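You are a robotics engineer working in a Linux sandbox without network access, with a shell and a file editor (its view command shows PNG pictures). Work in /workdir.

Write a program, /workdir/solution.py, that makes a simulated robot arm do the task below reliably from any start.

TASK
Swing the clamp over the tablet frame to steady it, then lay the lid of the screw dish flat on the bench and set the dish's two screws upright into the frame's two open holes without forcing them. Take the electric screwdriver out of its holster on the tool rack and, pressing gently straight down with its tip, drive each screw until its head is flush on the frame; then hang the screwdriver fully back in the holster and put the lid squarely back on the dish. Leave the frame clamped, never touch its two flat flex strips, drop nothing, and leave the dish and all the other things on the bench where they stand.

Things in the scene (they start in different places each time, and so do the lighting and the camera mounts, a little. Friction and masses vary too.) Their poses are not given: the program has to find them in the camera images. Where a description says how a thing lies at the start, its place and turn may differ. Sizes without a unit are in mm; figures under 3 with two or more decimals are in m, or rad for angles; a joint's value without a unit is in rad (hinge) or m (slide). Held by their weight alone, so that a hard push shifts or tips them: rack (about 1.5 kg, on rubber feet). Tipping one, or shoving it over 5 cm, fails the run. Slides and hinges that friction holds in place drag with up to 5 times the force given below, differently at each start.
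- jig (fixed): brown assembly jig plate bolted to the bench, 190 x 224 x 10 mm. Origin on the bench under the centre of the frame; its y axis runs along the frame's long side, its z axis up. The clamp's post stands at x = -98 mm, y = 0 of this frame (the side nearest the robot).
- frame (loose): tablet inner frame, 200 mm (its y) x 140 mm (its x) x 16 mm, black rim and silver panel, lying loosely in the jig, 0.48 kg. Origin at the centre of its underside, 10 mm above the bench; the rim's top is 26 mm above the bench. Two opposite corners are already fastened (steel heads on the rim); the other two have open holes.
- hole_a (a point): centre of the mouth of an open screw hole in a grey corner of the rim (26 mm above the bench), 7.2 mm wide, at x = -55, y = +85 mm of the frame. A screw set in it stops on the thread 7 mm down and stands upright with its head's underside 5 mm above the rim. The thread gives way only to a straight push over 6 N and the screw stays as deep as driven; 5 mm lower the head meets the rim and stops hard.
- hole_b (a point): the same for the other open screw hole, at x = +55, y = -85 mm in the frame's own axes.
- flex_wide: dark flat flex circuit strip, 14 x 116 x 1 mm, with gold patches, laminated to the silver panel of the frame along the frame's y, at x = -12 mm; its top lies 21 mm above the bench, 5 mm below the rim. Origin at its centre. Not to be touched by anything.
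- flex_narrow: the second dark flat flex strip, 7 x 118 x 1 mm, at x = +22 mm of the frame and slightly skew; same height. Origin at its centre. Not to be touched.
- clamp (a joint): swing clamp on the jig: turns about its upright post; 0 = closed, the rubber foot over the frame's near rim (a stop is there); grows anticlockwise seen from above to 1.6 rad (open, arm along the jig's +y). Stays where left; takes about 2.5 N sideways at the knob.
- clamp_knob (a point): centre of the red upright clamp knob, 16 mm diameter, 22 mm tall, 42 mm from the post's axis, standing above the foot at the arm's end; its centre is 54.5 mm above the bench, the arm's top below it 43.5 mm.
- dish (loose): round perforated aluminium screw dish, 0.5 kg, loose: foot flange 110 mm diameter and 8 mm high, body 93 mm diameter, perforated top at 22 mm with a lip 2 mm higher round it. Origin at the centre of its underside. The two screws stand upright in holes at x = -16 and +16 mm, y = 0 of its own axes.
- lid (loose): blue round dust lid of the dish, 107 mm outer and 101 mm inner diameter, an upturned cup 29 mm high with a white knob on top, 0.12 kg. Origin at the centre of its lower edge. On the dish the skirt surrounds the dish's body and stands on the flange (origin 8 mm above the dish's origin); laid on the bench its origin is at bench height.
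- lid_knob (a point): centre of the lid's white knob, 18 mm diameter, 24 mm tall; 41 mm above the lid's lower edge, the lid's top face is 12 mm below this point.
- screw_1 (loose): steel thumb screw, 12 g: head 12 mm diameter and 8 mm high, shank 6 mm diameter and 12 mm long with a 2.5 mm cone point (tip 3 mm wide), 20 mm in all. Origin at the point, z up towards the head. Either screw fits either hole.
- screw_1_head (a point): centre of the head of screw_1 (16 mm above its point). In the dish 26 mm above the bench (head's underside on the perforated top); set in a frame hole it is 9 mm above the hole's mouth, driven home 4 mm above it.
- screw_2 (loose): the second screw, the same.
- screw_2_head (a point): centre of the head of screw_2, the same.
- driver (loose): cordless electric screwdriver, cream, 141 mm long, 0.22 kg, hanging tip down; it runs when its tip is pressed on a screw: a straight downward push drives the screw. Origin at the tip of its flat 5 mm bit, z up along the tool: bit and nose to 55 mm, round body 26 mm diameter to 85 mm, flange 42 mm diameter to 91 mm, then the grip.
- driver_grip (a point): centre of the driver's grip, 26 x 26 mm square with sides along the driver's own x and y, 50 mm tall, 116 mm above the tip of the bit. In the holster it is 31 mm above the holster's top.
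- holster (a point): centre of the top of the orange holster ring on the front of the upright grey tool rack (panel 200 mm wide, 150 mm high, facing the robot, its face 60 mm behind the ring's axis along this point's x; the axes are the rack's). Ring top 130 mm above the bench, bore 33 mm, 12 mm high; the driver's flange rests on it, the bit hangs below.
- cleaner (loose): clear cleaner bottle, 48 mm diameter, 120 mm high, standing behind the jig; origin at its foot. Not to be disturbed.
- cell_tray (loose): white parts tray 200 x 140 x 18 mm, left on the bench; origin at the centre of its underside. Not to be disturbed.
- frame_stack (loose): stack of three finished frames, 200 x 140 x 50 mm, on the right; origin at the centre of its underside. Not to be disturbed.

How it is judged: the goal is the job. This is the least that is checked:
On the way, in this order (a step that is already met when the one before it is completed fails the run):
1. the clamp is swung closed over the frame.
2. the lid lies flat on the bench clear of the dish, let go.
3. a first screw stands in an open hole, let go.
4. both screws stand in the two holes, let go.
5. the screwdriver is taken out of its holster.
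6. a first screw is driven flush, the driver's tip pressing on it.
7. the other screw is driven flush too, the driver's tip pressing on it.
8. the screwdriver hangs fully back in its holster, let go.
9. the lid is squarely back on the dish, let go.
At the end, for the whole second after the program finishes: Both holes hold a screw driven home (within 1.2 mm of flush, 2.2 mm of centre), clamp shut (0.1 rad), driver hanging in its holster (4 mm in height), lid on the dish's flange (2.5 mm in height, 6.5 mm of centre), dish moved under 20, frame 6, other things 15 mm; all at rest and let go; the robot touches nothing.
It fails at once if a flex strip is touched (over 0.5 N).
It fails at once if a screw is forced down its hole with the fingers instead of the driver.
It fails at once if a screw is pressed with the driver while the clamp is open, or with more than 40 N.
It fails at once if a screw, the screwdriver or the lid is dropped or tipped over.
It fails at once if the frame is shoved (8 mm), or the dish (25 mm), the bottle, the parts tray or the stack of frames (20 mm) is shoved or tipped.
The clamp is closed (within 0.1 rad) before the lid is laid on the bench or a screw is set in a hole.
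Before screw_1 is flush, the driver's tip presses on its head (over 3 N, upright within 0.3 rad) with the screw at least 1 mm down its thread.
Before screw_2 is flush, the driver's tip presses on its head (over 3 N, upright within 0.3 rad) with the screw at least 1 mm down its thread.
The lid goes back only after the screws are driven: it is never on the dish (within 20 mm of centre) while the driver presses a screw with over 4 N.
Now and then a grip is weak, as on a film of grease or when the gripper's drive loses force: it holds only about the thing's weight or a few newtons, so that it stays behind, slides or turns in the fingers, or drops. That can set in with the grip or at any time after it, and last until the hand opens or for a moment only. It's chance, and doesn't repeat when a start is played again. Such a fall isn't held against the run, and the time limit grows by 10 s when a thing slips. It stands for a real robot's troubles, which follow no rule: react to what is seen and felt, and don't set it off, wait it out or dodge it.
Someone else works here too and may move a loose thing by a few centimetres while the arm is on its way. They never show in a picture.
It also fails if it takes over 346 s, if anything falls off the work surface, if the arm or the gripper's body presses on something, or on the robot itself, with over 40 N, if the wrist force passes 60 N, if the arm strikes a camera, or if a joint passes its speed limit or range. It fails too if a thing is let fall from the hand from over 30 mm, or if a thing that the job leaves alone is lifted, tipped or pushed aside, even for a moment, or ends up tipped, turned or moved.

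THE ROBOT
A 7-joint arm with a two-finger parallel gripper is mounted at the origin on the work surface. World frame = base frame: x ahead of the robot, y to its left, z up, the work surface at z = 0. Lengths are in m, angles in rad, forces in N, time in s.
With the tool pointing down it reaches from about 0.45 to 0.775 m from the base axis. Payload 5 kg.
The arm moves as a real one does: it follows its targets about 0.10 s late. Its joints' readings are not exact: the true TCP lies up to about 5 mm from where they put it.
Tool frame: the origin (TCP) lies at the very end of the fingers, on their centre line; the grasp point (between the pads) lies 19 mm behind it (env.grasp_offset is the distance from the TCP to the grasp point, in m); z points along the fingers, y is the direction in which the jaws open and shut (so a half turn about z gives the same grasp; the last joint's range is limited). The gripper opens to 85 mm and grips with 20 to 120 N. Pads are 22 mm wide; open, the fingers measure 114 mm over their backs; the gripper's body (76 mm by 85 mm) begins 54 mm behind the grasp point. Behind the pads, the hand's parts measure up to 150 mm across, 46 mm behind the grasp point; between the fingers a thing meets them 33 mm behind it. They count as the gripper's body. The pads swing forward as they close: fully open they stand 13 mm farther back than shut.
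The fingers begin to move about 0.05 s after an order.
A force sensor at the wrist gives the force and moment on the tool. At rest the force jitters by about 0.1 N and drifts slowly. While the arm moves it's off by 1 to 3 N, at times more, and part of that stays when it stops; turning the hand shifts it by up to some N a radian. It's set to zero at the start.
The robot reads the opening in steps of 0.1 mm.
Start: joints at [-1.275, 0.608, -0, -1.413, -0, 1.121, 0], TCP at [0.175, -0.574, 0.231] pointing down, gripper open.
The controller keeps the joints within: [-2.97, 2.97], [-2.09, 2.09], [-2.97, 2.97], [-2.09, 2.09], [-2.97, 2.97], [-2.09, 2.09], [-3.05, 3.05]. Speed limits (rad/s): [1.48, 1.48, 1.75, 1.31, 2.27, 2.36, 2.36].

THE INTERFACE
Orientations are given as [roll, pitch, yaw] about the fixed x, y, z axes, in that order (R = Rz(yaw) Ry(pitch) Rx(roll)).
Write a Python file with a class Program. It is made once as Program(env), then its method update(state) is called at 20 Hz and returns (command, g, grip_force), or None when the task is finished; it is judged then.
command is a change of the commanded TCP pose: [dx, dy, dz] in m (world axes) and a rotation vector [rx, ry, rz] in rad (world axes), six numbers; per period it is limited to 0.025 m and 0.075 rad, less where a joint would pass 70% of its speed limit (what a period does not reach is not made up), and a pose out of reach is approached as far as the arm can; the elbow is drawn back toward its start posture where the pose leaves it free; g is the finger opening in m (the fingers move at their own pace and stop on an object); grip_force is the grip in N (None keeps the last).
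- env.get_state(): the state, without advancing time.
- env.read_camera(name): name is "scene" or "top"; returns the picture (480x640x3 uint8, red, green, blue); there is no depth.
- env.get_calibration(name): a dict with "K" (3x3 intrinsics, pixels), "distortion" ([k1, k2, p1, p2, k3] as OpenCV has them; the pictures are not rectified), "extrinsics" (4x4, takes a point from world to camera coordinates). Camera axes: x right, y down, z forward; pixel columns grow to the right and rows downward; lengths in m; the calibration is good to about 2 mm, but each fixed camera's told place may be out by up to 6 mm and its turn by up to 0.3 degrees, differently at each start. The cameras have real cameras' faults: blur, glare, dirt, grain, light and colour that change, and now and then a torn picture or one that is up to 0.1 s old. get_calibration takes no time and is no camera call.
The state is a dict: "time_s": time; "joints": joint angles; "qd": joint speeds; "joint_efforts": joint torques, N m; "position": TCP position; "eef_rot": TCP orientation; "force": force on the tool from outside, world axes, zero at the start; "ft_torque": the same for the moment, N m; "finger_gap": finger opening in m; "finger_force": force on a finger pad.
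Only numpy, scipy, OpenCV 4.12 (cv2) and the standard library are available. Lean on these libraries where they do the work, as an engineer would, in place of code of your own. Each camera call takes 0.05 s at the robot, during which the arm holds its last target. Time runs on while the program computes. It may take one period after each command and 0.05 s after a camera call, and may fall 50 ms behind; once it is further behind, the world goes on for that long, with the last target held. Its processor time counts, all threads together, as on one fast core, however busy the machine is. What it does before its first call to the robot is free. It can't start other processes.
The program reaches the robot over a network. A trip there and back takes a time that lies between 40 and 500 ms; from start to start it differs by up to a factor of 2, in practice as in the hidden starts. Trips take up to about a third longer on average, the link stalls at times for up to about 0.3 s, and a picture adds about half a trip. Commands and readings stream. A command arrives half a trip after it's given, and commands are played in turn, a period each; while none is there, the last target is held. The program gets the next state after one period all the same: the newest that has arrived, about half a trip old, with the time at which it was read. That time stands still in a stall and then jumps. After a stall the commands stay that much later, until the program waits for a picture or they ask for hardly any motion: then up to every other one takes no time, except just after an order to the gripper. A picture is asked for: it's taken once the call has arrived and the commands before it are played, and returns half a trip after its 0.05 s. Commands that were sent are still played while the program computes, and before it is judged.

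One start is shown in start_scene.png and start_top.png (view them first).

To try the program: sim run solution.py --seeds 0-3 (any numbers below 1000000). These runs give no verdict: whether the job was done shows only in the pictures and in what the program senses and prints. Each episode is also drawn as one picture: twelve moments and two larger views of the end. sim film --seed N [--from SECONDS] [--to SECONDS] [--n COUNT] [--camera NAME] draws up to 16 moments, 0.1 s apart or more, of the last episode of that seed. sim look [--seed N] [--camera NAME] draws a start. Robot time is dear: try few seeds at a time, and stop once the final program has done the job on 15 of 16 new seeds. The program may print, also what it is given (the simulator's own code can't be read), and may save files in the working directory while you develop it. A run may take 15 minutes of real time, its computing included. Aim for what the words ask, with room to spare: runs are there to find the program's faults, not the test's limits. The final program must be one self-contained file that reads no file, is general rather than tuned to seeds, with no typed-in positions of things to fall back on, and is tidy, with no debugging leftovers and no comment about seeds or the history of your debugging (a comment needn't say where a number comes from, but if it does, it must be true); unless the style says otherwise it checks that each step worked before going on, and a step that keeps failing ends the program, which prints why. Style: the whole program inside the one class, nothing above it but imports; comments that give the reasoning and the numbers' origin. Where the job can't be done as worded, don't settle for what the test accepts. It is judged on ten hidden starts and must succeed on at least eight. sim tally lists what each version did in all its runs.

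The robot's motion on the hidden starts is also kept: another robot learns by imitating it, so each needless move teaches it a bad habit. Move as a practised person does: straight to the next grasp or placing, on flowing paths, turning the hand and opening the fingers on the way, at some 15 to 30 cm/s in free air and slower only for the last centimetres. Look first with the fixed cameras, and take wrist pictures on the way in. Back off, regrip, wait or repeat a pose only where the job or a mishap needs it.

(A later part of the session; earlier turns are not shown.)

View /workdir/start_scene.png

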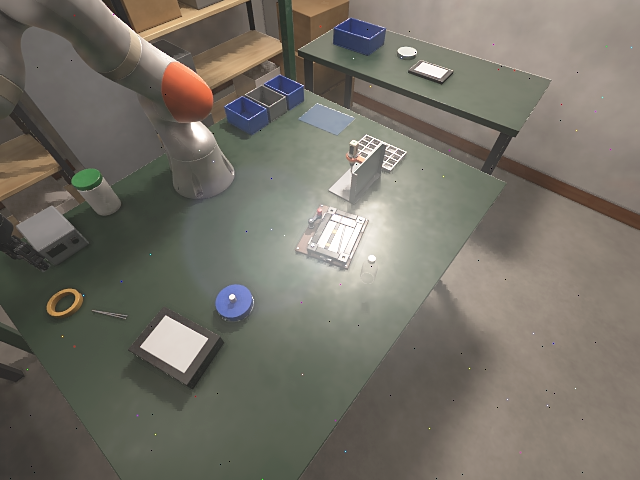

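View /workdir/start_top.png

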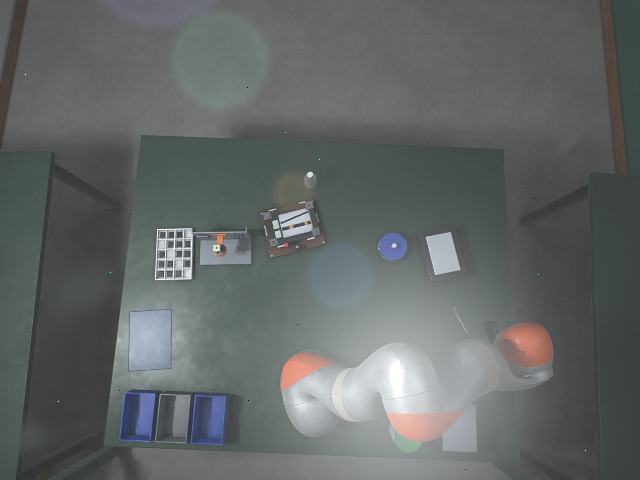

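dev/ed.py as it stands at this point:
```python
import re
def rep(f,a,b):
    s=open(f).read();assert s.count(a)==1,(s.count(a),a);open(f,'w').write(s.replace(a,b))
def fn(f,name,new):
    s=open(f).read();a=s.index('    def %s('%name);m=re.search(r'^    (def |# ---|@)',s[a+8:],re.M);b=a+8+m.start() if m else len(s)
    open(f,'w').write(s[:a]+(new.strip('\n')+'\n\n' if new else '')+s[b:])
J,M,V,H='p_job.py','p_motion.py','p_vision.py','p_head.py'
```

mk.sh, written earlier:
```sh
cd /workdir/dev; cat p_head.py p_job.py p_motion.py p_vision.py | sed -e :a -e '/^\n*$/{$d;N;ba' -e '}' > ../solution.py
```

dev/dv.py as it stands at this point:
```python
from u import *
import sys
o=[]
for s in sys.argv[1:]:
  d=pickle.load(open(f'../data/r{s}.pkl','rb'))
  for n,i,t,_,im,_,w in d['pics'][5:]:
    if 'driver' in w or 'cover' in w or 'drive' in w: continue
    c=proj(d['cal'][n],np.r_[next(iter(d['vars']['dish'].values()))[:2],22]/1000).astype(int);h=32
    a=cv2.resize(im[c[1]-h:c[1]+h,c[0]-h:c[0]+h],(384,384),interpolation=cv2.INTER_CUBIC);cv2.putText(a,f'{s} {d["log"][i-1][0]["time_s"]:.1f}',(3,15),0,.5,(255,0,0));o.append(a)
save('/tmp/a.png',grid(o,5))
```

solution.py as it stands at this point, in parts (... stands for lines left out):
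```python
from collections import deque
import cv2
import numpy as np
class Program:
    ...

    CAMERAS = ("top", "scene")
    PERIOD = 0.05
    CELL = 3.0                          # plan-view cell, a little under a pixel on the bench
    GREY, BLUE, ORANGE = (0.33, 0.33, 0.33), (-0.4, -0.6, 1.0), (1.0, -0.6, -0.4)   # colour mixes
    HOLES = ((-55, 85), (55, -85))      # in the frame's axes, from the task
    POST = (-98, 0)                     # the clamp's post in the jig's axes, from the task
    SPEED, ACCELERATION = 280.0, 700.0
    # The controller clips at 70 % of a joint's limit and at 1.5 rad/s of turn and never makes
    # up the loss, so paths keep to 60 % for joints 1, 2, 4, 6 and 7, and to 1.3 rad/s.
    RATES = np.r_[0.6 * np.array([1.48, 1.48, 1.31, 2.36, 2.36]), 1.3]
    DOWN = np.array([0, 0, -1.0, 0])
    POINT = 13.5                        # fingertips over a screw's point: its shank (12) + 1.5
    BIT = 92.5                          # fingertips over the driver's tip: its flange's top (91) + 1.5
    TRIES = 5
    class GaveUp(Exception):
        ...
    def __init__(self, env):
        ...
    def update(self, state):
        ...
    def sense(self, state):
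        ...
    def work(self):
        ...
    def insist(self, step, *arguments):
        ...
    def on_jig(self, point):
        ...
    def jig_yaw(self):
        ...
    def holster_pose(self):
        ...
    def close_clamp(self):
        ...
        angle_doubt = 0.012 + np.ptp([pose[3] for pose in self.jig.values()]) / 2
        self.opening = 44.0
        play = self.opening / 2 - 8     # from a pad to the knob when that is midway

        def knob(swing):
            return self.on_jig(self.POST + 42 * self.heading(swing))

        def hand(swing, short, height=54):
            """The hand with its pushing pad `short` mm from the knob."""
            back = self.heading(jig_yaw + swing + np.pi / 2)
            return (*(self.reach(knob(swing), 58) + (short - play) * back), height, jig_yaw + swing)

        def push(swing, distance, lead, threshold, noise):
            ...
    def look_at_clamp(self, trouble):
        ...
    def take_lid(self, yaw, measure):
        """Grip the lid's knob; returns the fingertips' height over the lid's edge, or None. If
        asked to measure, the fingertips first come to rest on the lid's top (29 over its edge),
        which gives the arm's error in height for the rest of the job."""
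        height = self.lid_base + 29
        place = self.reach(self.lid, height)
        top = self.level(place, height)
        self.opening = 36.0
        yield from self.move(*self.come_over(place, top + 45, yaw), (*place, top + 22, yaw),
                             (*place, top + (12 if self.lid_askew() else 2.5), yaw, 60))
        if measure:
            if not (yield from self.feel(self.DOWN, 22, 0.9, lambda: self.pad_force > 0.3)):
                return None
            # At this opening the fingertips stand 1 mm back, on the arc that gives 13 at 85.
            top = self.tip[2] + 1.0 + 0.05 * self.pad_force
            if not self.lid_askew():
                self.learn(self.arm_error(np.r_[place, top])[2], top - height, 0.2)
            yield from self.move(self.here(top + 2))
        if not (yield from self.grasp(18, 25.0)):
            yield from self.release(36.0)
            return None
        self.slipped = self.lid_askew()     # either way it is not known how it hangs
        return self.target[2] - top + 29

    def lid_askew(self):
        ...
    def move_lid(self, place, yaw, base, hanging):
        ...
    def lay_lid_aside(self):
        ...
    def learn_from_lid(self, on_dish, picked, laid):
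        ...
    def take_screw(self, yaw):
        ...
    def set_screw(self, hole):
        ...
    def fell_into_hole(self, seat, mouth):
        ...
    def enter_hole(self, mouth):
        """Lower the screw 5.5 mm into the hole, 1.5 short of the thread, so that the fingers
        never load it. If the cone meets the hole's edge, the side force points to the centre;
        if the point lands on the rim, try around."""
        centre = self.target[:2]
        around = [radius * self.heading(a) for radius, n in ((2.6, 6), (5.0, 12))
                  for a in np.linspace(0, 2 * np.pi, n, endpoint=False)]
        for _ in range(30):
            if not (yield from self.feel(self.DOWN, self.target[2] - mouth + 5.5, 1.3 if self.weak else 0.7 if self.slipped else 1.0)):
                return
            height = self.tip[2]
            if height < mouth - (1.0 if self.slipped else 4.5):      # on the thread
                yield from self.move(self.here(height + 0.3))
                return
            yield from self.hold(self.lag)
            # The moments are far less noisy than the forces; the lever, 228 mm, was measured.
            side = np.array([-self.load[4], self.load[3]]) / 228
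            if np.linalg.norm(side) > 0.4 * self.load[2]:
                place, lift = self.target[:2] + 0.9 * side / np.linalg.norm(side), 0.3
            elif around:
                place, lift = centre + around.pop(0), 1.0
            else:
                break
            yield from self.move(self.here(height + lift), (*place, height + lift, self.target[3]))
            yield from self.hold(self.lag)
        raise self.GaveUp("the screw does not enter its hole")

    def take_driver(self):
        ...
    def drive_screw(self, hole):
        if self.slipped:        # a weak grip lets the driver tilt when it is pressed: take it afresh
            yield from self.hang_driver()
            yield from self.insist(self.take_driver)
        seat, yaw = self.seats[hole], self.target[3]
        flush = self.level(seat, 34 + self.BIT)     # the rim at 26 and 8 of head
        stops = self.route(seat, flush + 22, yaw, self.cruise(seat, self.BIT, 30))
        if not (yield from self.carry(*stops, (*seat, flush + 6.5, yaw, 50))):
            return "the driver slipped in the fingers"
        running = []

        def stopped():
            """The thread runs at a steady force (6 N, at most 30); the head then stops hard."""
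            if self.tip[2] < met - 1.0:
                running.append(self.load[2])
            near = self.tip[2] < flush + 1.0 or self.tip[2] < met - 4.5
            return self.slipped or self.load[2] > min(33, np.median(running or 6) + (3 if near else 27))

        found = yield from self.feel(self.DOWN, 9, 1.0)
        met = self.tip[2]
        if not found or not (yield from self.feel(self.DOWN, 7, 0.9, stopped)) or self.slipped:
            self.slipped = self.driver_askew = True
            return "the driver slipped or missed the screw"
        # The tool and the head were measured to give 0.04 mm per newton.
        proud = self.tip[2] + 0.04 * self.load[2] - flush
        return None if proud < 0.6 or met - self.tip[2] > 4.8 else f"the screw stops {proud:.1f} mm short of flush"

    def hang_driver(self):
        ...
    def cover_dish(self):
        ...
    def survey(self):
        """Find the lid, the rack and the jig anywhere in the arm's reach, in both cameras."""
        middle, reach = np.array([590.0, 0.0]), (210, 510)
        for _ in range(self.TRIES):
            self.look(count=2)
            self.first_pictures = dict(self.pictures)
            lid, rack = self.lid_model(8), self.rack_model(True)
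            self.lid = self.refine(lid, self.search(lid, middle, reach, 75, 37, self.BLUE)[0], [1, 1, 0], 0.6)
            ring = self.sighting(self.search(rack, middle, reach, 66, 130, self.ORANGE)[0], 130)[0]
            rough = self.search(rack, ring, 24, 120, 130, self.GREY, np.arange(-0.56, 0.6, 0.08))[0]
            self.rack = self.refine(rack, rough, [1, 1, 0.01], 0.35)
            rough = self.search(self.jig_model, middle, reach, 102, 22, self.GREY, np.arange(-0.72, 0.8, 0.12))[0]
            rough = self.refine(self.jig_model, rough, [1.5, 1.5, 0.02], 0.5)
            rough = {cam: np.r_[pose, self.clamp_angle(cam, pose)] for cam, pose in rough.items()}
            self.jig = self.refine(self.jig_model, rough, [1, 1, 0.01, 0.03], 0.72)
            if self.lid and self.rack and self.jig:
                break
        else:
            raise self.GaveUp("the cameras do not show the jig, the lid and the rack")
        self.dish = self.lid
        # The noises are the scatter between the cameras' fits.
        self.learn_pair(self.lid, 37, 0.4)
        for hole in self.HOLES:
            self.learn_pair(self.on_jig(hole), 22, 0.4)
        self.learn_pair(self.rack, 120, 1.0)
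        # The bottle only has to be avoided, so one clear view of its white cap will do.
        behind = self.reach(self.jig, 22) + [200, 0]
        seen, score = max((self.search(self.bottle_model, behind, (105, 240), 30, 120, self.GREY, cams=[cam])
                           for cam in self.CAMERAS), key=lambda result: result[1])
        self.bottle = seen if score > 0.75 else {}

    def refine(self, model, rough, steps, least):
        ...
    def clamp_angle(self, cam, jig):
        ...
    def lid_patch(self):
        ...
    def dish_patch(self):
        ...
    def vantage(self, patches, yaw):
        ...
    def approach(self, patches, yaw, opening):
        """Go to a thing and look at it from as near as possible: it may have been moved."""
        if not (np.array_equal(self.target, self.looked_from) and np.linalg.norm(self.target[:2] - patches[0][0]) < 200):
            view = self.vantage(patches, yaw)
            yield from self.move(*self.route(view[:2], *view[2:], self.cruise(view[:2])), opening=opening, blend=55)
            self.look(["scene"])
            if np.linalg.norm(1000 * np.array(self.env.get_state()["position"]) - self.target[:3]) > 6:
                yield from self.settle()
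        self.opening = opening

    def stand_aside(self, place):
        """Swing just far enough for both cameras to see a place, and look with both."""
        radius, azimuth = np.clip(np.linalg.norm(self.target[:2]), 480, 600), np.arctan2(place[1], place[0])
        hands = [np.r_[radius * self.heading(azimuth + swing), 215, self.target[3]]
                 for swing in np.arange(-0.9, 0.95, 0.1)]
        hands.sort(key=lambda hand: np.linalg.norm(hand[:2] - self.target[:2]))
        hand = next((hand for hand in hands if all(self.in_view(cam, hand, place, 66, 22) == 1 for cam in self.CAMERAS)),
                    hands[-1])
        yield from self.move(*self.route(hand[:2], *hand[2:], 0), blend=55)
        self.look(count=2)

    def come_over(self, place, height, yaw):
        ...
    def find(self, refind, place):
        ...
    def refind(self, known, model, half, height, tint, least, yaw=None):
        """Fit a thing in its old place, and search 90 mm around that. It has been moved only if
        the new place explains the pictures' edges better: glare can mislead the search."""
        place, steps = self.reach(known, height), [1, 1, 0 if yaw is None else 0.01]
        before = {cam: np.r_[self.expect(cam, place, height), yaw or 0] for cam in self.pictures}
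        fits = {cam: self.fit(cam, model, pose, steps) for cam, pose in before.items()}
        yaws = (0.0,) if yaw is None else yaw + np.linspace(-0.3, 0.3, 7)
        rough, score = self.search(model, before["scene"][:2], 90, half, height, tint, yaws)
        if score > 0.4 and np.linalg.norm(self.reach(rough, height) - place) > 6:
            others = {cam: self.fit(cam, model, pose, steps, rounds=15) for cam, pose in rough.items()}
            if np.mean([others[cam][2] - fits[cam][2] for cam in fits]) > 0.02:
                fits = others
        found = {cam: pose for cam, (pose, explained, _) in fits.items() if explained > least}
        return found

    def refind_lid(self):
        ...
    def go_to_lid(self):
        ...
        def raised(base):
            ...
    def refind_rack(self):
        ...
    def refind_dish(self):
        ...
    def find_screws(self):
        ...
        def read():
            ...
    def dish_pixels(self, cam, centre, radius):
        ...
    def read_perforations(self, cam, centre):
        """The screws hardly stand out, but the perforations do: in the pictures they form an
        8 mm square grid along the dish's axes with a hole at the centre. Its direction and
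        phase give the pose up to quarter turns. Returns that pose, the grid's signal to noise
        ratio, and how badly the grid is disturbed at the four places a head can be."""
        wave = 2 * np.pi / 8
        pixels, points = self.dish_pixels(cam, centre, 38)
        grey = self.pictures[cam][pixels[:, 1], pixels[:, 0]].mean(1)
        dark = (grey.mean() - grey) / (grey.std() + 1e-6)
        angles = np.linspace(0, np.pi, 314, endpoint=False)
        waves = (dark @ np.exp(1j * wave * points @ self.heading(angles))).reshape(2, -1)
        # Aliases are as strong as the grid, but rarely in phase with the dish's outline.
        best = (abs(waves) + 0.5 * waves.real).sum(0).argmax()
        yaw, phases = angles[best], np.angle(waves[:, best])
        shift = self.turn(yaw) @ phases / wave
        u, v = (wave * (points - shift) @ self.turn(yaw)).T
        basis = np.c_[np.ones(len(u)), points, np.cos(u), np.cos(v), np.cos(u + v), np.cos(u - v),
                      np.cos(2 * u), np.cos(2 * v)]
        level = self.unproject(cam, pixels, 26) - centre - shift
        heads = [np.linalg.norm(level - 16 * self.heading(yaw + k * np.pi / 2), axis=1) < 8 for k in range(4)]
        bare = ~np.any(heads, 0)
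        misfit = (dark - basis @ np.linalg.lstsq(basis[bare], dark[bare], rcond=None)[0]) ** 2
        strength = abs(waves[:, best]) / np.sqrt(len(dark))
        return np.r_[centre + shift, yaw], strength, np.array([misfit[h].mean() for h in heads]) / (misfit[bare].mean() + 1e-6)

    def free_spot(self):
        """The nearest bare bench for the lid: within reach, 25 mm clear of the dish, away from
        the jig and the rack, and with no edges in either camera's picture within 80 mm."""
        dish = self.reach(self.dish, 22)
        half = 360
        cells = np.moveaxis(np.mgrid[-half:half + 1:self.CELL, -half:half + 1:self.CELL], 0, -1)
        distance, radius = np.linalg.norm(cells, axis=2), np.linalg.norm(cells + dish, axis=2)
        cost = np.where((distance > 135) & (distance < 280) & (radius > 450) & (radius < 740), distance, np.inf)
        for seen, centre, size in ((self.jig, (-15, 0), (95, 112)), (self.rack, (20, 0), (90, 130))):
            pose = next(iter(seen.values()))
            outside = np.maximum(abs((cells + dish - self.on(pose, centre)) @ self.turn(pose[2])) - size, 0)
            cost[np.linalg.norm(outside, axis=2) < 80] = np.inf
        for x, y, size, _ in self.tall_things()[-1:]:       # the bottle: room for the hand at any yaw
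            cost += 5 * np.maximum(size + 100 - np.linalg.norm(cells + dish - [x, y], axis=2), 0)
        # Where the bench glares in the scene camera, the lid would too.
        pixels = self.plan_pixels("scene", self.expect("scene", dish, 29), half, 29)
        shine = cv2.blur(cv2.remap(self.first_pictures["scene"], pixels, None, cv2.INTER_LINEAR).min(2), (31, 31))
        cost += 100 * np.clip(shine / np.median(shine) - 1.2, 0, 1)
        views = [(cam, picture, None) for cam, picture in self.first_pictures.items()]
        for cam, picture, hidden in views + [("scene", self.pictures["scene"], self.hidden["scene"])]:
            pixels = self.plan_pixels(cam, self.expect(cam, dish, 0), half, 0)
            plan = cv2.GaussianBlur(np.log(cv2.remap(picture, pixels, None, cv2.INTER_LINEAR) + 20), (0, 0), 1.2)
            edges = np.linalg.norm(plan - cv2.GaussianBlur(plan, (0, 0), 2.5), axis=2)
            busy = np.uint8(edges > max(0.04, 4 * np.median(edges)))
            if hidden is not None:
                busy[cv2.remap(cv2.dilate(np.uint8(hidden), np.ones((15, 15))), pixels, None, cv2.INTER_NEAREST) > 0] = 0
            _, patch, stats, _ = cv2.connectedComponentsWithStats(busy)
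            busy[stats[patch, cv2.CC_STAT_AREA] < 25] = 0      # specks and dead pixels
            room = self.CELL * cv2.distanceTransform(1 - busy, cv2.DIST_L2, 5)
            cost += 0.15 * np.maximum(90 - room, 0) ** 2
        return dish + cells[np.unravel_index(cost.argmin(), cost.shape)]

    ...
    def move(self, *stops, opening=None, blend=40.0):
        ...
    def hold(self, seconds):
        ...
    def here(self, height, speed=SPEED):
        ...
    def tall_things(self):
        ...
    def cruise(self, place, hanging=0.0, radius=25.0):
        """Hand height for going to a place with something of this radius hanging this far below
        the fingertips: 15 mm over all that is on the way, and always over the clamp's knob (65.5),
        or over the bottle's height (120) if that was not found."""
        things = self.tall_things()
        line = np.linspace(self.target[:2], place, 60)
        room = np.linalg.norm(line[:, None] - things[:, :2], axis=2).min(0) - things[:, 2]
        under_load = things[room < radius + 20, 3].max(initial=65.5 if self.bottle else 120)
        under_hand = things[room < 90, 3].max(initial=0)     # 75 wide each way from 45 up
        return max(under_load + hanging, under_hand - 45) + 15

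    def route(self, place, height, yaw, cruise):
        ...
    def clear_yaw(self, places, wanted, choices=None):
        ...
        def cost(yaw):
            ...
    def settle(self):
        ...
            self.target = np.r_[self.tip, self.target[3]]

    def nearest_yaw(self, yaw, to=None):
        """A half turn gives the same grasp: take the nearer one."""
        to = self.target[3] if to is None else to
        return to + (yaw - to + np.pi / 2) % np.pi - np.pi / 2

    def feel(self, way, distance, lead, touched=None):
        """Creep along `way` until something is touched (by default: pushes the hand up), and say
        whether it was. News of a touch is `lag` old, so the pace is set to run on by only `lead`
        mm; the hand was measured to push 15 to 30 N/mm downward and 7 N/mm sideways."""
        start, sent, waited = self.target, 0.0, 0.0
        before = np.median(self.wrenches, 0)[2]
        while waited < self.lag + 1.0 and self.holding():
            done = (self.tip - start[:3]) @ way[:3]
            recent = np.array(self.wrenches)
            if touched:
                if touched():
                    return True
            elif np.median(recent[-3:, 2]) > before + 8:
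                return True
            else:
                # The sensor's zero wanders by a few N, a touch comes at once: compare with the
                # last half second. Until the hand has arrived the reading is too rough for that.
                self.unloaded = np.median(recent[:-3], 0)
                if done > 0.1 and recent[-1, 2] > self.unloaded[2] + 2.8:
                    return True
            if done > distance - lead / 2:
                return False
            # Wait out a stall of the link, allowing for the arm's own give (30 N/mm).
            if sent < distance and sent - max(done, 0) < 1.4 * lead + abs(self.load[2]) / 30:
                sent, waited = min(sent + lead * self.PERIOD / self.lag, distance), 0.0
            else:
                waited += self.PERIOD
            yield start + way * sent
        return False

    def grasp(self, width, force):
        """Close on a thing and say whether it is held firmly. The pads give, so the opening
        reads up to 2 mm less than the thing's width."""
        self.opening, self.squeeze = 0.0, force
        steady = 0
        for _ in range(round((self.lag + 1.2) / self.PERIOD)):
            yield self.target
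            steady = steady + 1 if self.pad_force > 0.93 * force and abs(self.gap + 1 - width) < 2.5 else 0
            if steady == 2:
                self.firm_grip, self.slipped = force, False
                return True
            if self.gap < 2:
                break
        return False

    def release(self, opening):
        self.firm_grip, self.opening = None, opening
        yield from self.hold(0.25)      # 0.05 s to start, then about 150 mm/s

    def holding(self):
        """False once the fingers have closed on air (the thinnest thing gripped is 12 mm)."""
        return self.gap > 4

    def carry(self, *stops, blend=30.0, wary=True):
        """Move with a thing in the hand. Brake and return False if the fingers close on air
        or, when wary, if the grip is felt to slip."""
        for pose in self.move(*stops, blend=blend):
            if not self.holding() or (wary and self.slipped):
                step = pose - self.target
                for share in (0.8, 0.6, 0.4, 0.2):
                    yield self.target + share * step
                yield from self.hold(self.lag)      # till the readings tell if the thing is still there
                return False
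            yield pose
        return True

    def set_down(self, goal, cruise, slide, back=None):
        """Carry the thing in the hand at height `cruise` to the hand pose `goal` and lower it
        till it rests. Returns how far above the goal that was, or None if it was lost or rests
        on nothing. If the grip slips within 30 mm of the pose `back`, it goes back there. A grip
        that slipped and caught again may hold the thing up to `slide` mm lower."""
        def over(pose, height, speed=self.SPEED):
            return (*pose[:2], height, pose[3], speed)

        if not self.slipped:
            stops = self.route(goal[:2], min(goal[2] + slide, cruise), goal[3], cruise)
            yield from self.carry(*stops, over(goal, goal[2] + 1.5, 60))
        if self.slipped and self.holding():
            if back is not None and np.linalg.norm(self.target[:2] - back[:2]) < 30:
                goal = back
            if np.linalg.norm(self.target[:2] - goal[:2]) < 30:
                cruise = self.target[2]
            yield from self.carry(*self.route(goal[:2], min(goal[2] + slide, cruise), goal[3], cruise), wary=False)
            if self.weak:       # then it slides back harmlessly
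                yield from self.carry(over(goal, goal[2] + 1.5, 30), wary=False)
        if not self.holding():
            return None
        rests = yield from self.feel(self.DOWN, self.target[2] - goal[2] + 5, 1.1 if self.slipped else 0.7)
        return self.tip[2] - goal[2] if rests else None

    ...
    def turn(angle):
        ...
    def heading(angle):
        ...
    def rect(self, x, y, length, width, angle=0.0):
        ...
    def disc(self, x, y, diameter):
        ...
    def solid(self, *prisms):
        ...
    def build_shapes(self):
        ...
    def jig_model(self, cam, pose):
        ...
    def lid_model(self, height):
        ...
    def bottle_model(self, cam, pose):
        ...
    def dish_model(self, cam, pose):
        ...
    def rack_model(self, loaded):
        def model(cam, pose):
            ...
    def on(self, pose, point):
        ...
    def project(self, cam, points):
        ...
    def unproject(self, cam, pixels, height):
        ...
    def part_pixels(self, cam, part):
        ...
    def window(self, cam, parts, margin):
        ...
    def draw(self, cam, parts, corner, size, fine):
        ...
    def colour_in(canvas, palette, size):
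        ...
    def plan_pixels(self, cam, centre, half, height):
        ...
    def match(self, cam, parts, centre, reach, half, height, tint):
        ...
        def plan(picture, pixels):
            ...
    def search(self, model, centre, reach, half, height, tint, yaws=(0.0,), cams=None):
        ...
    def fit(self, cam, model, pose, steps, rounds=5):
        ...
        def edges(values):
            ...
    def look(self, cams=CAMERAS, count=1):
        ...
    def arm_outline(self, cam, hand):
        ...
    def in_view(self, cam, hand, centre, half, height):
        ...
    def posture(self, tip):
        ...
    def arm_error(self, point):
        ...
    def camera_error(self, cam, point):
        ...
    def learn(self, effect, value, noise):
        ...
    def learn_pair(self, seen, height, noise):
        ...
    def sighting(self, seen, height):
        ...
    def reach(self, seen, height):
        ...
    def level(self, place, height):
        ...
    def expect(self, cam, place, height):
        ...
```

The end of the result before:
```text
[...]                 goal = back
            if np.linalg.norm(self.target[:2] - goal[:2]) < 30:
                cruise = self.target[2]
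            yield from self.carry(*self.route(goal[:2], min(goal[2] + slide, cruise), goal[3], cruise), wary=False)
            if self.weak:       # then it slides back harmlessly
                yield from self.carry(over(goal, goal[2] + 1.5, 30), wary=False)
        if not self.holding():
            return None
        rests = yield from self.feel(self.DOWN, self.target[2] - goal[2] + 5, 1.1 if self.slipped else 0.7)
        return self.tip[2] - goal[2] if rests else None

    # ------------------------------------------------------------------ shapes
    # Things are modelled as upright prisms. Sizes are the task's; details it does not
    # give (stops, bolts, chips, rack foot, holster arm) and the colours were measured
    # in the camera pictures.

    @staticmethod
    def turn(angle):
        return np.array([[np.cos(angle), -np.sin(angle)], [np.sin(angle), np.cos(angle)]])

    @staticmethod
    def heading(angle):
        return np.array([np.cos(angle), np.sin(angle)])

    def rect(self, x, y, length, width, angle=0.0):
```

```bash
cd /workdir/dev; python3 - <<'E'
from ed import *
rep(M,'''        steady = 0
        for _ in range(round((self.lag + 1.2) / self.PERIOD)):
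            yield self.target
''','''        steady, opened = 0, False
        for _ in range(round((self.lag + 1.2) / self.PERIOD)):
            yield self.target
            opened = opened or self.gap > width + 4
            if not opened:      # straight after a release the readings are still the old grip's
                continue
''')
rep(M,"lead, touched=None):","lead, touched=None, wary=False):")
rep(M,'''sideways."""
        start, sent''','''sideways. It ends when
        the thing in the hand is lost or, when wary, felt to slip."""
        start, sent''')
rep(M,"+ 1.0 and self.holding():","+ 1.0 and self.holding() and not (wary and self.slipped):")
rep(M,"def carry(self, *stops, blend=30.0, wary","def carry(self, *stops, wary");rep(M,"self.move(*stops, blend=blend)","self.move(*stops, blend=30)")
rep(M,'''        def over(pose, height, speed=self.SPEED):
            return (*pose[:2], height, pose[3], speed)

''','')
rep(M,"over(goal, goal[2] + 1.5, 60)","(*goal[:2], goal[2] + 1.5, goal[3], 60)");rep(M,"over(goal, goal[2] + 1.5, 30)","(*goal[:2], goal[2] + 1.5, goal[3], 30)")
rep(M,"# 75 wide each way from 45 up","# the hand: 75 each way, from 45 up at worst")
rep(J,"self.feel(self.DOWN, 9, 1.0)","self.feel(self.DOWN, 9, 1.0, wary=True)")
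rep(J,"0.9, stopped)) or self.slipped:","0.9, stopped, wary=True)):")
rep(J,"return self.slipped or self.load[2] >","return self.load[2] >")
rep(J,'''            if not (yield from self.feel(self.DOWN, self.target[2] - mouth + 5.5, 1.3 if self.weak else 0.7 if self.slipped else 1.0)):
''','''            # A weak grip cannot force the screw; one that slipped and caught may meet the thread early.
            lead = 1.3 if self.weak else 0.7 if self.slipped else 1.0
            if not (yield from self.feel(self.DOWN, self.target[2] - mouth + 5.5, lead)):
''')
rep(J,'''        if not (np.array_equal(self.target, self.looked_from) and np''','''        just_looked = np.array_equal(self.target, self.looked_from)
        if not (just_looked and np''')
rep(J,'''        hand = next((hand for hand in hands if all(self.in_view(cam, hand, place, 66, 22) == 1 for cam in self.CAMERAS)),
                    hands[-1])
''','''        clear = (hand for hand in hands if all(self.in_view(cam, hand, place, 66, 22) == 1 for cam in self.CAMERAS))
        hand = next(clear, hands[-1])
''')
s=open(J).read();l="        found = {cam: pose for cam, (pose, explained, _) in fits.items() if explained > least}\n"
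s=s.replace(l,'').replace("        return found\n",l.replace("found = ","return "));open(J,'w').write(s)
rep(J,"picture within 80 mm","picture within 90 mm")
rep(J,"        return dish + cells[","        if np.isinf(cost.min()):\n            raise self.GaveUp(\"there is no room on the bench for the lid\")\n        return dish + cells[")
rep(J,'''        for x, y, size, _ in self.tall_things()[-1:]:       # the bottle: room for the hand at any yaw
            cost += 5 * np.maximum(size + 100 - np.linalg.norm(cells + dish - [x, y], axis=2), 0)
''','''        if self.bottle:     # its radius (24) and room for the hand at any yaw (100)
            cost += 5 * np.maximum(124 - np.linalg.norm(cells + dish - self.reach(self.bottle, 120), axis=2), 0)
''')
rep(J,"# either way it is not known how it hangs","# as after a slip, it is not known how it hangs")
rep(J,"np.array([590.0, 0.0]), (210, 510)\n","np.array([590.0, 0.0]), (210, 510)      # the working range, 450 to 775, and a margin\n")
rep(J,"        self.jig = self.refine(self.jig_model, rough, [1, 1, 0.01, 0.03], 0.72)","        # True fits of the jig were seen to explain over 0.8, one misled by glare under 0.6.\n            self.jig = self.refine(self.jig_model, rough, [1, 1, 0.01, 0.03], 0.72)")
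rep(J,"def hand(swing, short, height=54):","def hand(swing, short):")
rep(J,'`short` mm from the knob."""','`short` mm from the knob, the tips halfway down it."""')
rep(J,"* back), height, jig_yaw","* back), 54, jig_yaw")
rep(H,"280.0, 700.0","280.0, 700.0  # in free air")
E
sh mk.sh; cd ..; awk 'length>120{print FNR": "length}' solution.py; grep -n "print(" solution.py; sim run solution.py --seeds 100-103
```

```text
undefined set() unused {'update', '__init__'}
676: 127
703: 121
69:            print(f"Stopped at {state['time_s']:.0f} s: {reason}")
110:        print("Done: frame clamped, both screws flush, driver in its holster, lid on the dish.")
118:            print(f"{step.__name__}: {trouble}")
seed 100: ran (68.31 s, 0.38 s of it while the program computed)
  peaks (forces smoothed over 0.04 s; joint_speed as a share of its limit): {'wrist_N': 20.62, 'joint_speed': 0.41}
  printed:
    Done: frame clamped, both screws flush, driver in its holster, lid on the dish.
seed 101: ran (77.4 s, 0.35 s of it while the program computed)
  peaks (forces smoothed over 0.04 s; joint_speed as a share of its limit): {'wrist_N': 22.89, 'joint_speed': 0.58}
  printed:
    set_screw: the screw stayed behind
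    set_screw: the screw stayed behind
    Done: frame clamped, both screws flush, driver in its holster, lid on the dish.
seed 102: ran (70.89 s, 0.41 s of it while the program computed)
  peaks (forces smoothed over 0.04 s; joint_speed as a share of its limit): {'wrist_N': 30.39, 'joint_speed': 0.42}
  printed:
    Done: frame clamped, both screws flush, driver in its holster, lid on the dish.
seed 103: ran (66.78 s, 0.47 s of it while the program computed)
  peaks (forces smoothed over 0.04 s; joint_speed as a share of its limit): {'wrist_N': 31.99, 'joint_speed': 0.6}
  printed:
    Done: frame clamped, both screws flush, driver in its holster, lid on the dish.
seed 100 drawn, picture: /workdir/pics/film_43_100.png
seed 101 drawn, picture: /workdir/pics/film_43_101.png
seed 102 drawn, picture: /workdir/pics/film_43_102.png
seed 103 drawn, picture: /workdir/pics/film_43_103.png
4 run
```

```bash
cd /workdir/dev; cp ../solution.py /tmp/old.py; python3 - <<'E'
from ed import *
rep(J,"return np.r_[centre + shift, yaw], strength, np.array([misfit[h].mean() for h in heads]) / (misfit[bare].mean() + 1e-6)","return (np.r_[centre + shift, yaw], strength,\n                np.array([misfit[h].mean() for h in heads]) / (misfit[bare].mean() + 1e-6))")
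rep(J,"np.ones((15, 15))), pixels,","np.ones((15, 15))),\n                               pixels,")
E
sh mk.sh; cd ..; python3 -c "
import ast;print(ast.dump(ast.parse(open('/tmp/old.py').read()))==ast.dump(ast.parse(open('solution.py').read())))"; sim run solution.py --seeds 104-109
```

View /workdir/pics/film_43_101.png

```text
undefined set() unused {'update', '__init__'}
True
seed 104: ran (76.77 s, 0.42 s of it while the program computed)
  peaks (forces smoothed over 0.04 s; joint_speed as a share of its limit): {'wrist_N': 28.45, 'joint_speed': 0.56}
  printed:
    set_screw: the screw stayed behind
    Done: frame clamped, both screws flush, driver in its holster, lid on the dish.
seed 105: ran (80.39 s, 0.39 s of it while the program computed)
  peaks (forces smoothed over 0.04 s; joint_speed as a share of its limit): {'wrist_N': 23.68, 'joint_speed': 0.6}
  printed:
    set_screw: the screw stayed behind
    drive_screw: the driver slipped in the fingers
    Done: frame clamped, both screws flush, driver in its holster, lid on the dish.
seed 106: ran (75.89 s, 0.35 s of it while the program computed)
  peaks (forces smoothed over 0.04 s; joint_speed as a share of its limit): {'wrist_N': 24.93, 'joint_speed': 0.59}
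  printed:
    Done: frame clamped, both screws flush, driver in its holster, lid on the dish.
seed 107: ran (69.56 s, 0.42 s of it while the program computed)
  peaks (forces smoothed over 0.04 s; joint_speed as a share of its limit): {'wrist_N': 20.91, 'joint_speed': 0.58}
  printed:
    Done: frame clamped, both screws flush, driver in its holster, lid on the dish.
seed 108: ran (75.03 s, 0.44 s of it while the program computed)
  peaks (forces smoothed over 0.04 s; joint_speed as a share of its limit): {'wrist_N': 28.71, 'joint_speed': 0.59}
  printed:
    Done: frame clamped, both screws flush, driver in its holster, lid on the dish.
seed 109: ran (77.85 s, 0.43 s of it while the program computed)
  peaks (forces smoothed over 0.04 s; joint_speed as a share of its limit): {'wrist_N': 31.41, 'joint_speed': 0.57}
  printed:
    drive_screw: the driver slipped in the fingers
    Done: frame clamped, both screws flush, driver in its holster, lid on the dish.
seed 104 drawn, picture: /workdir/pics/film_49_104.png
seed 105 drawn, picture: /workdir/pics/film_49_105.png
seed 106 drawn, picture: /workdir/pics/film_49_106.png
seed 107 drawn, picture: /workdir/pics/film_49_107.png
seed 108 drawn, picture: /workdir/pics/film_49_108.png
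seed 109 drawn, picture: /workdir/pics/film_49_109.png
6 run
```

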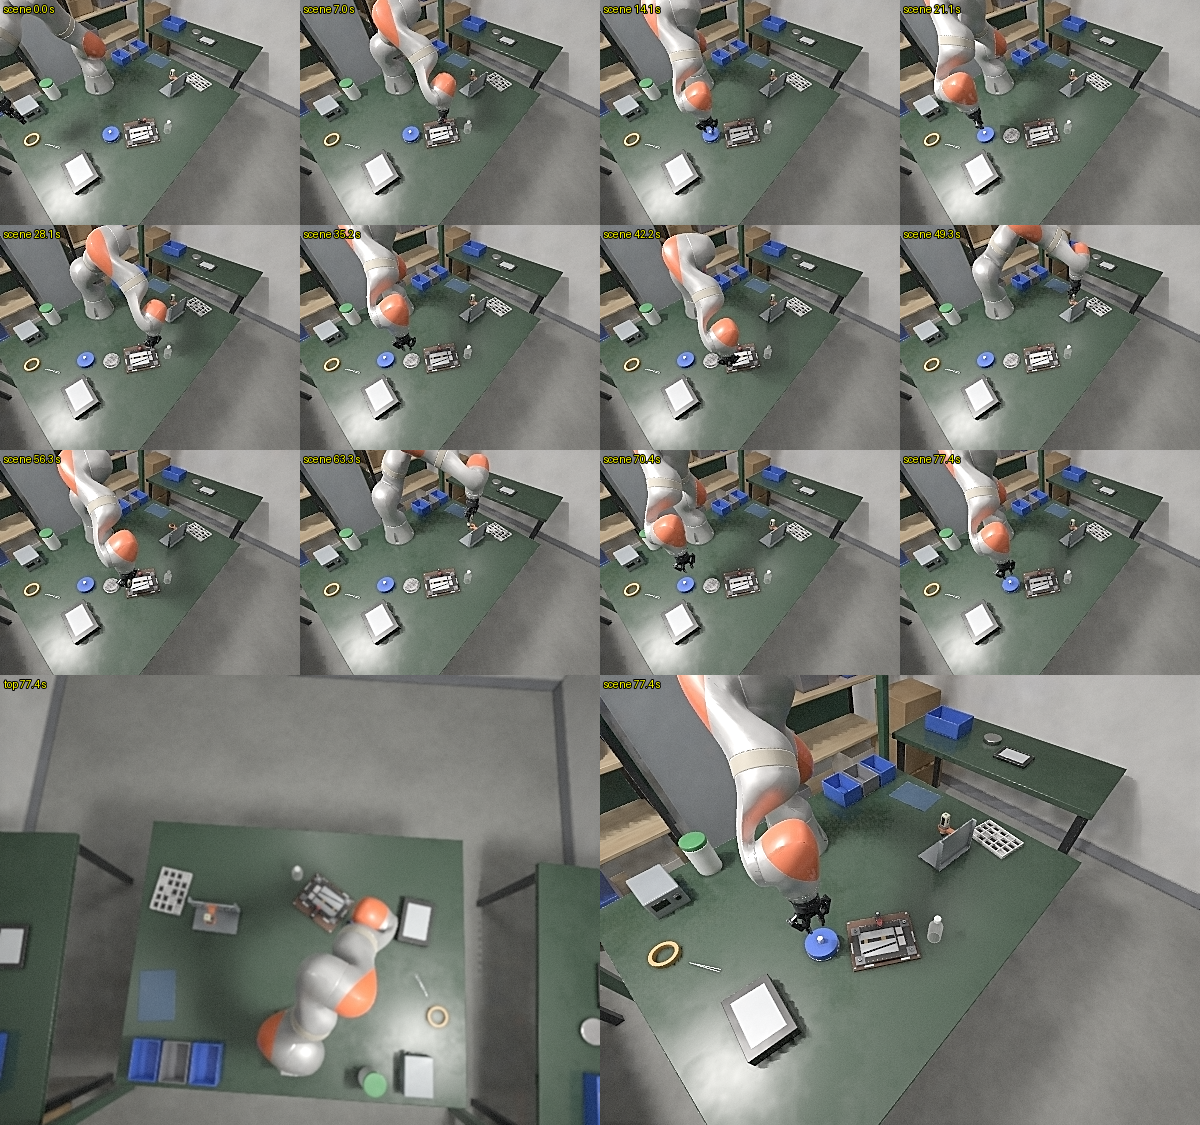

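```bash
cd /workdir; sim run solution.py --seeds 110-115; python3 - <<'E'
import cv2,glob,numpy as np
o=[]
for s in range(100,116):
  a=cv2.imread(glob.glob(f'pics/film_*_{s}.png')[0])[675:,600:][100:400,120:440];a=cv2.resize(a,(500,470),interpolation=cv2.INTER_CUBIC);cv2.putText(a,str(s),(5,460),0,.7,(0,255,255),2);o.append(a)
cv2.imwrite('/tmp/a.png',np.vstack([np.hstack(o[i:i+4]) for i in range(0,16,4)]))
E
sim tally | tail -12
```

View /tmp/a.png

```text
seed 110: ran (72.54 s, 0.38 s of it while the program computed)
  peaks (forces smoothed over 0.04 s; joint_speed as a share of its limit): {'wrist_N': 30.06, 'joint_speed': 0.51}
  printed:
    Done: frame clamped, both screws flush, driver in its holster, lid on the dish.
seed 111: ran (66.45 s, 0.42 s of it while the program computed)
  peaks (forces smoothed over 0.04 s; joint_speed as a share of its limit): {'wrist_N': 25.76, 'joint_speed': 0.59}
  printed:
    Done: frame clamped, both screws flush, driver in its holster, lid on the dish.
seed 112: ran (67.63 s, 0.42 s of it while the program computed)
  peaks (forces smoothed over 0.04 s; joint_speed as a share of its limit): {'wrist_N': 35.48, 'joint_speed': 0.59}
  printed:
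    Done: frame clamped, both screws flush, driver in its holster, lid on the dish.
seed 113: ran (67.36 s, 0.41 s of it while the program computed)
  peaks (forces smoothed over 0.04 s; joint_speed as a share of its limit): {'wrist_N': 28.49, 'joint_speed': 0.59}
  printed:
    Done: frame clamped, both screws flush, driver in its holster, lid on the dish.
seed 114: ran (69.04 s, 0.41 s of it while the program computed)
  peaks (forces smoothed over 0.04 s; joint_speed as a share of its limit): {'wrist_N': 21.63, 'joint_speed': 0.54}
  printed:
    Done: frame clamped, both screws flush, driver in its holster, lid on the dish.
seed 115: ran (72.33 s, 0.42 s of it while the program computed)
  peaks (forces smoothed over 0.04 s; joint_speed as a share of its limit): {'wrist_N': 25.72, 'joint_speed': 0.59}
  printed:
    Done: frame clamped, both screws flush, driver in its holster, lid on the dish.
seed 110 drawn, picture: /workdir/pics/film_55_110.png
seed 111 drawn, picture: /workdir/pics/film_55_111.png
seed 112 drawn, picture: /workdir/pics/film_55_112.png
seed 113 drawn, picture: /workdir/pics/film_55_113.png
seed 114 drawn, picture: /workdir/pics/film_55_114.png
seed 115 drawn, picture: /workdir/pics/film_55_115.png
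6 run
version 1, dev/grab.py: 12 runs, on seeds 0-11; peak wrist force 0 N, highest fall 0 mm, largest shift of a thing to be left alone 0 mm
version 2, dev/t.py: 2 runs, on seeds 2-3; peak wrist force 34 N, highest fall 0 mm, largest shift of a thing to be left alone 1 mm
version 3, dev/t.py: 2 runs, on seeds 0-1; peak wrist force 30 N, highest fall 0 mm, largest shift of a thing to be left alone 1 mm
version 4, dev/t.py: 8 runs, on seeds 4-11; peak wrist force 62 N, highest fall 92 mm, largest shift of a thing to be left alone 3 mm
version 5, dev/t.py: 2 runs, on seeds 3,10; peak wrist force 3 N, highest fall 0 mm, largest shift of a thing to be left alone 0 mm
version 6, dev/t.py: 4 runs, on seeds 2-4,9; peak wrist force 34 N, highest fall 0 mm, largest shift of a thing to be left alone 0 mm
version 7, dev/t.py: 2 runs, on seeds 9,12; peak wrist force 34 N, highest fall 0 mm, largest shift of a thing to be left alone 0 mm
version 8, dev/t3.py: 2 runs, on seeds 7-8; peak wrist force 20 N, highest fall 16 mm, largest shift of a thing to be left alone 20 mm
version 9, dev/t3.py: 1 runs, on seeds 8; peak wrist force 22 N, highest fall 4 mm, largest shift of a thing to be left alone 1 mm
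version 10, dev/t.py: 4 runs, on seeds 13-16; peak wrist force 55 N, highest fall 0 mm, largest shift of a thing to be left alone 1 mm
version 11, solution.py: 4 runs, on seeds 100-103; peak wrist force 32 N, highest fall 0 mm, largest shift of a thing to be left alone 2 mm
version 12, solution.py as it stands: 12 runs, on seeds 104-115; peak wrist force 36 N, highest fall 0 mm, largest shift of a thing to be left alone 0 mm
```

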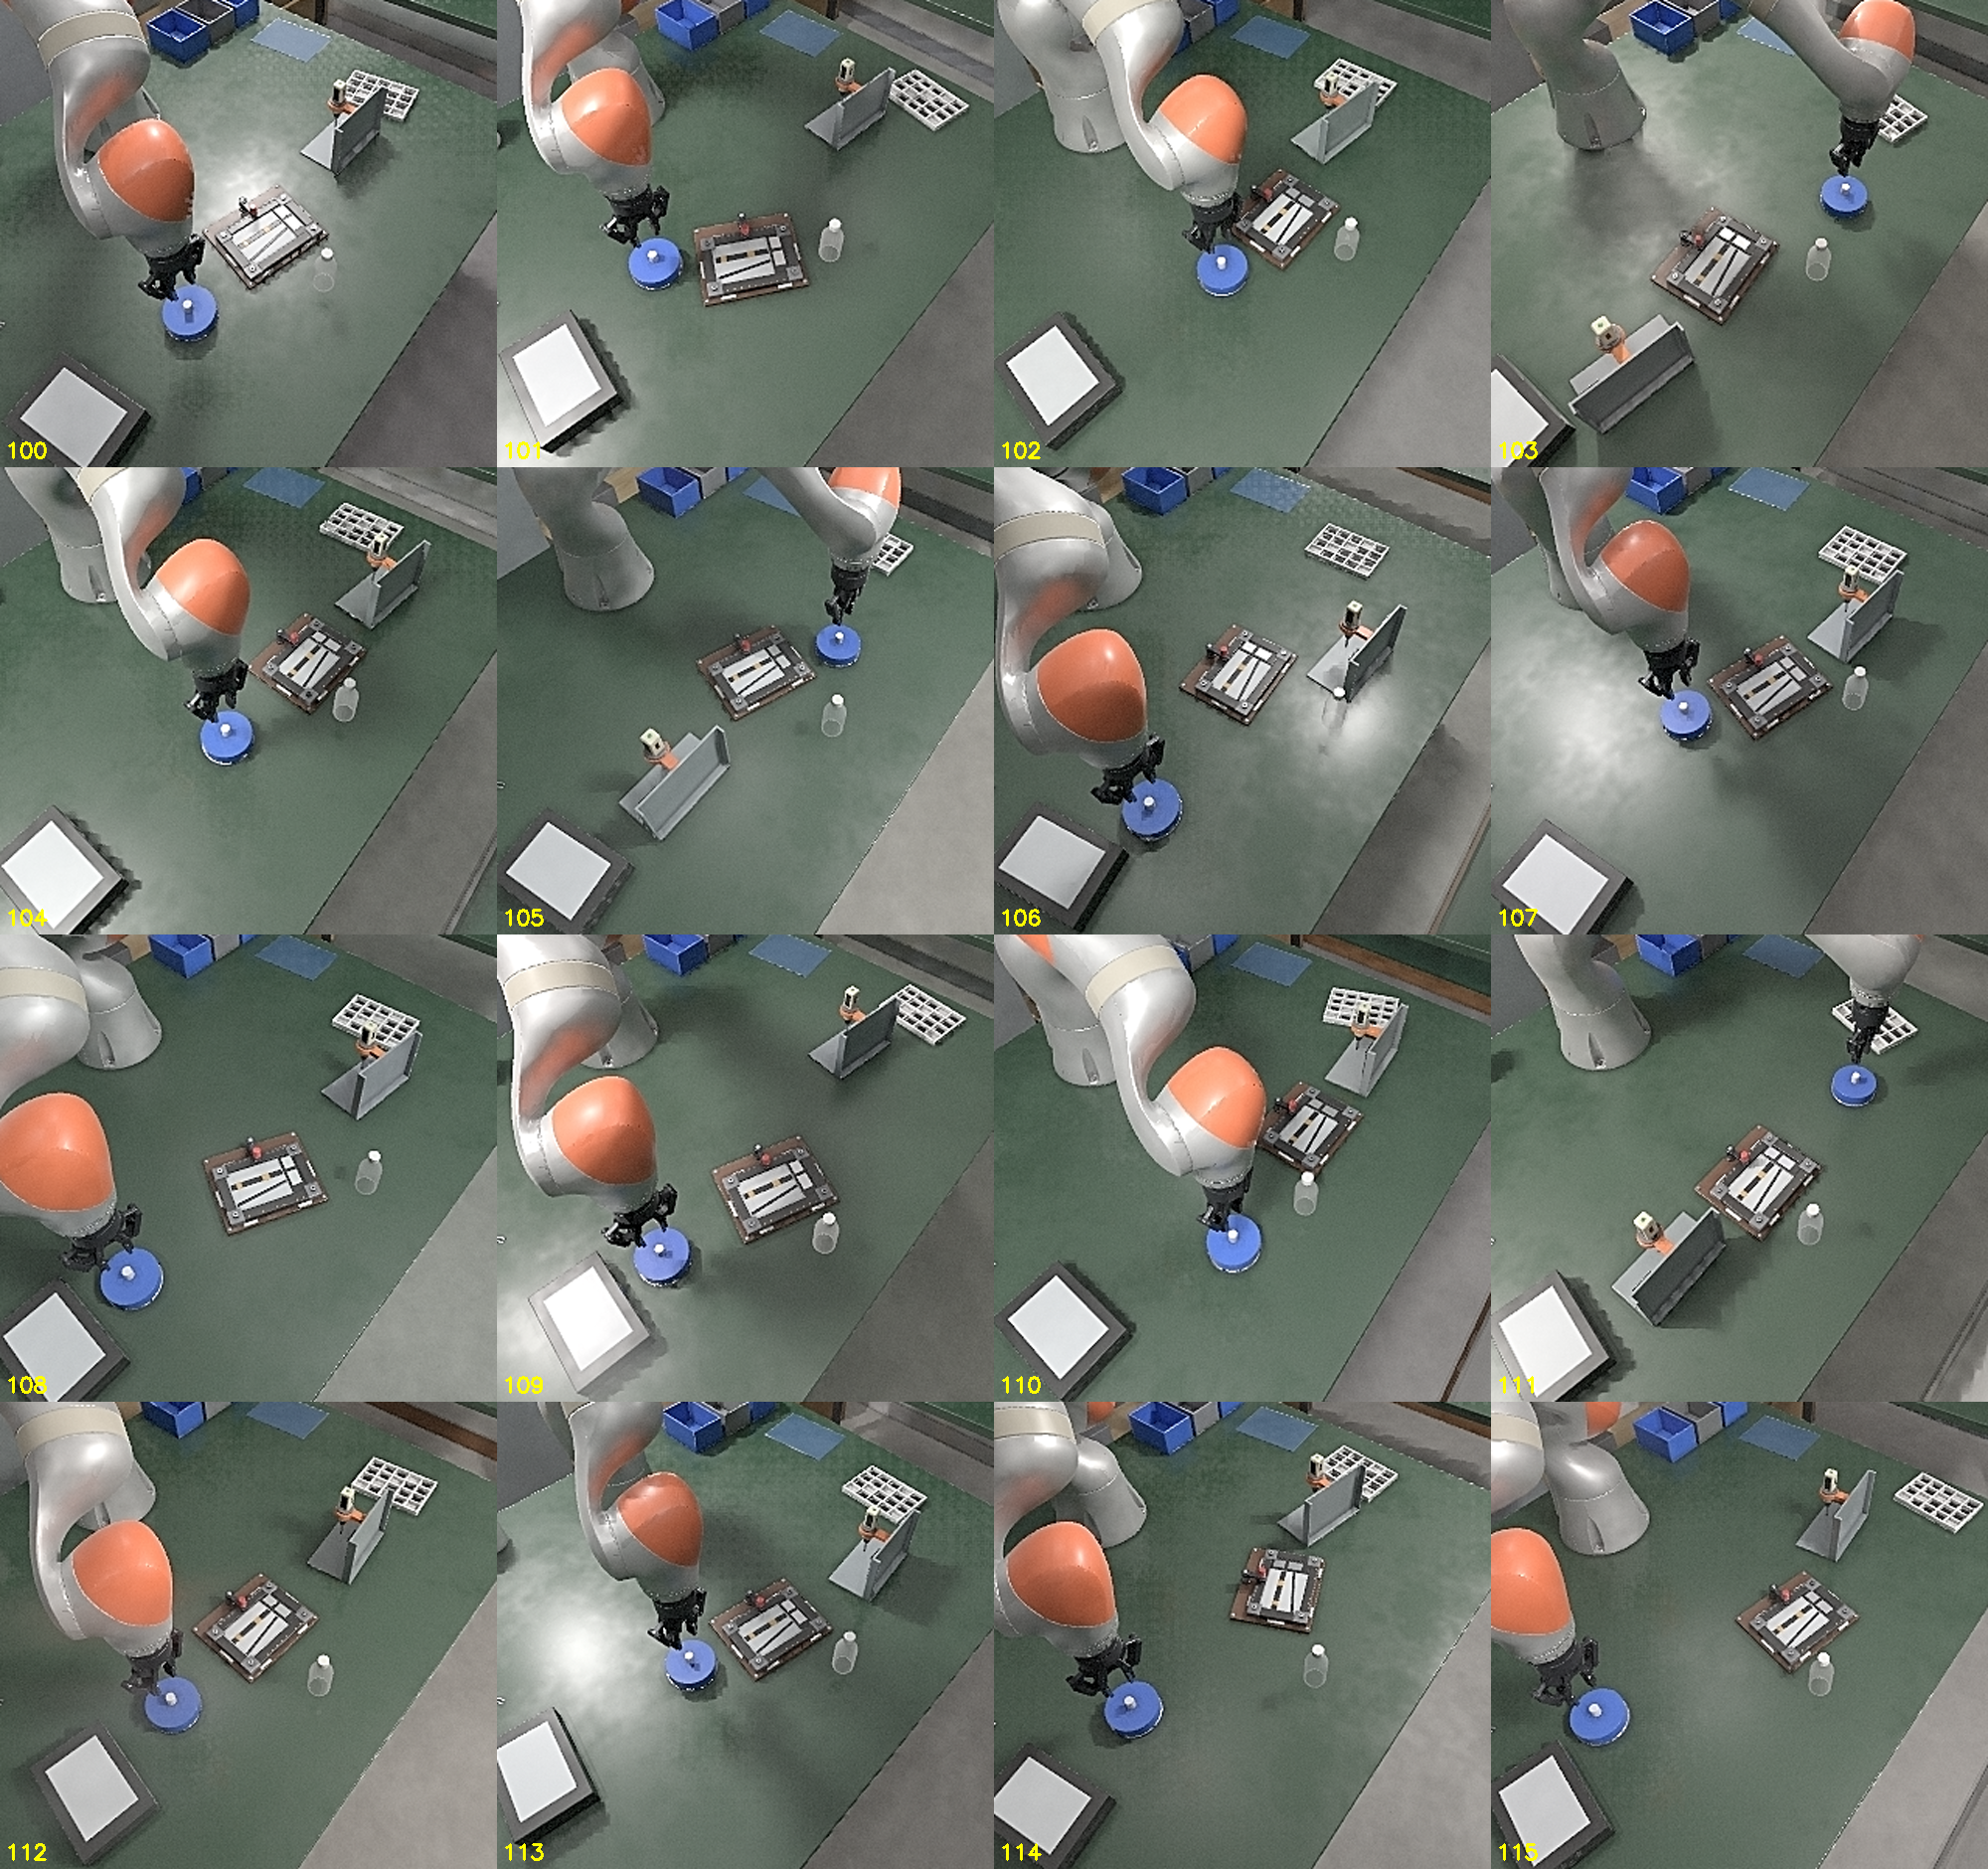

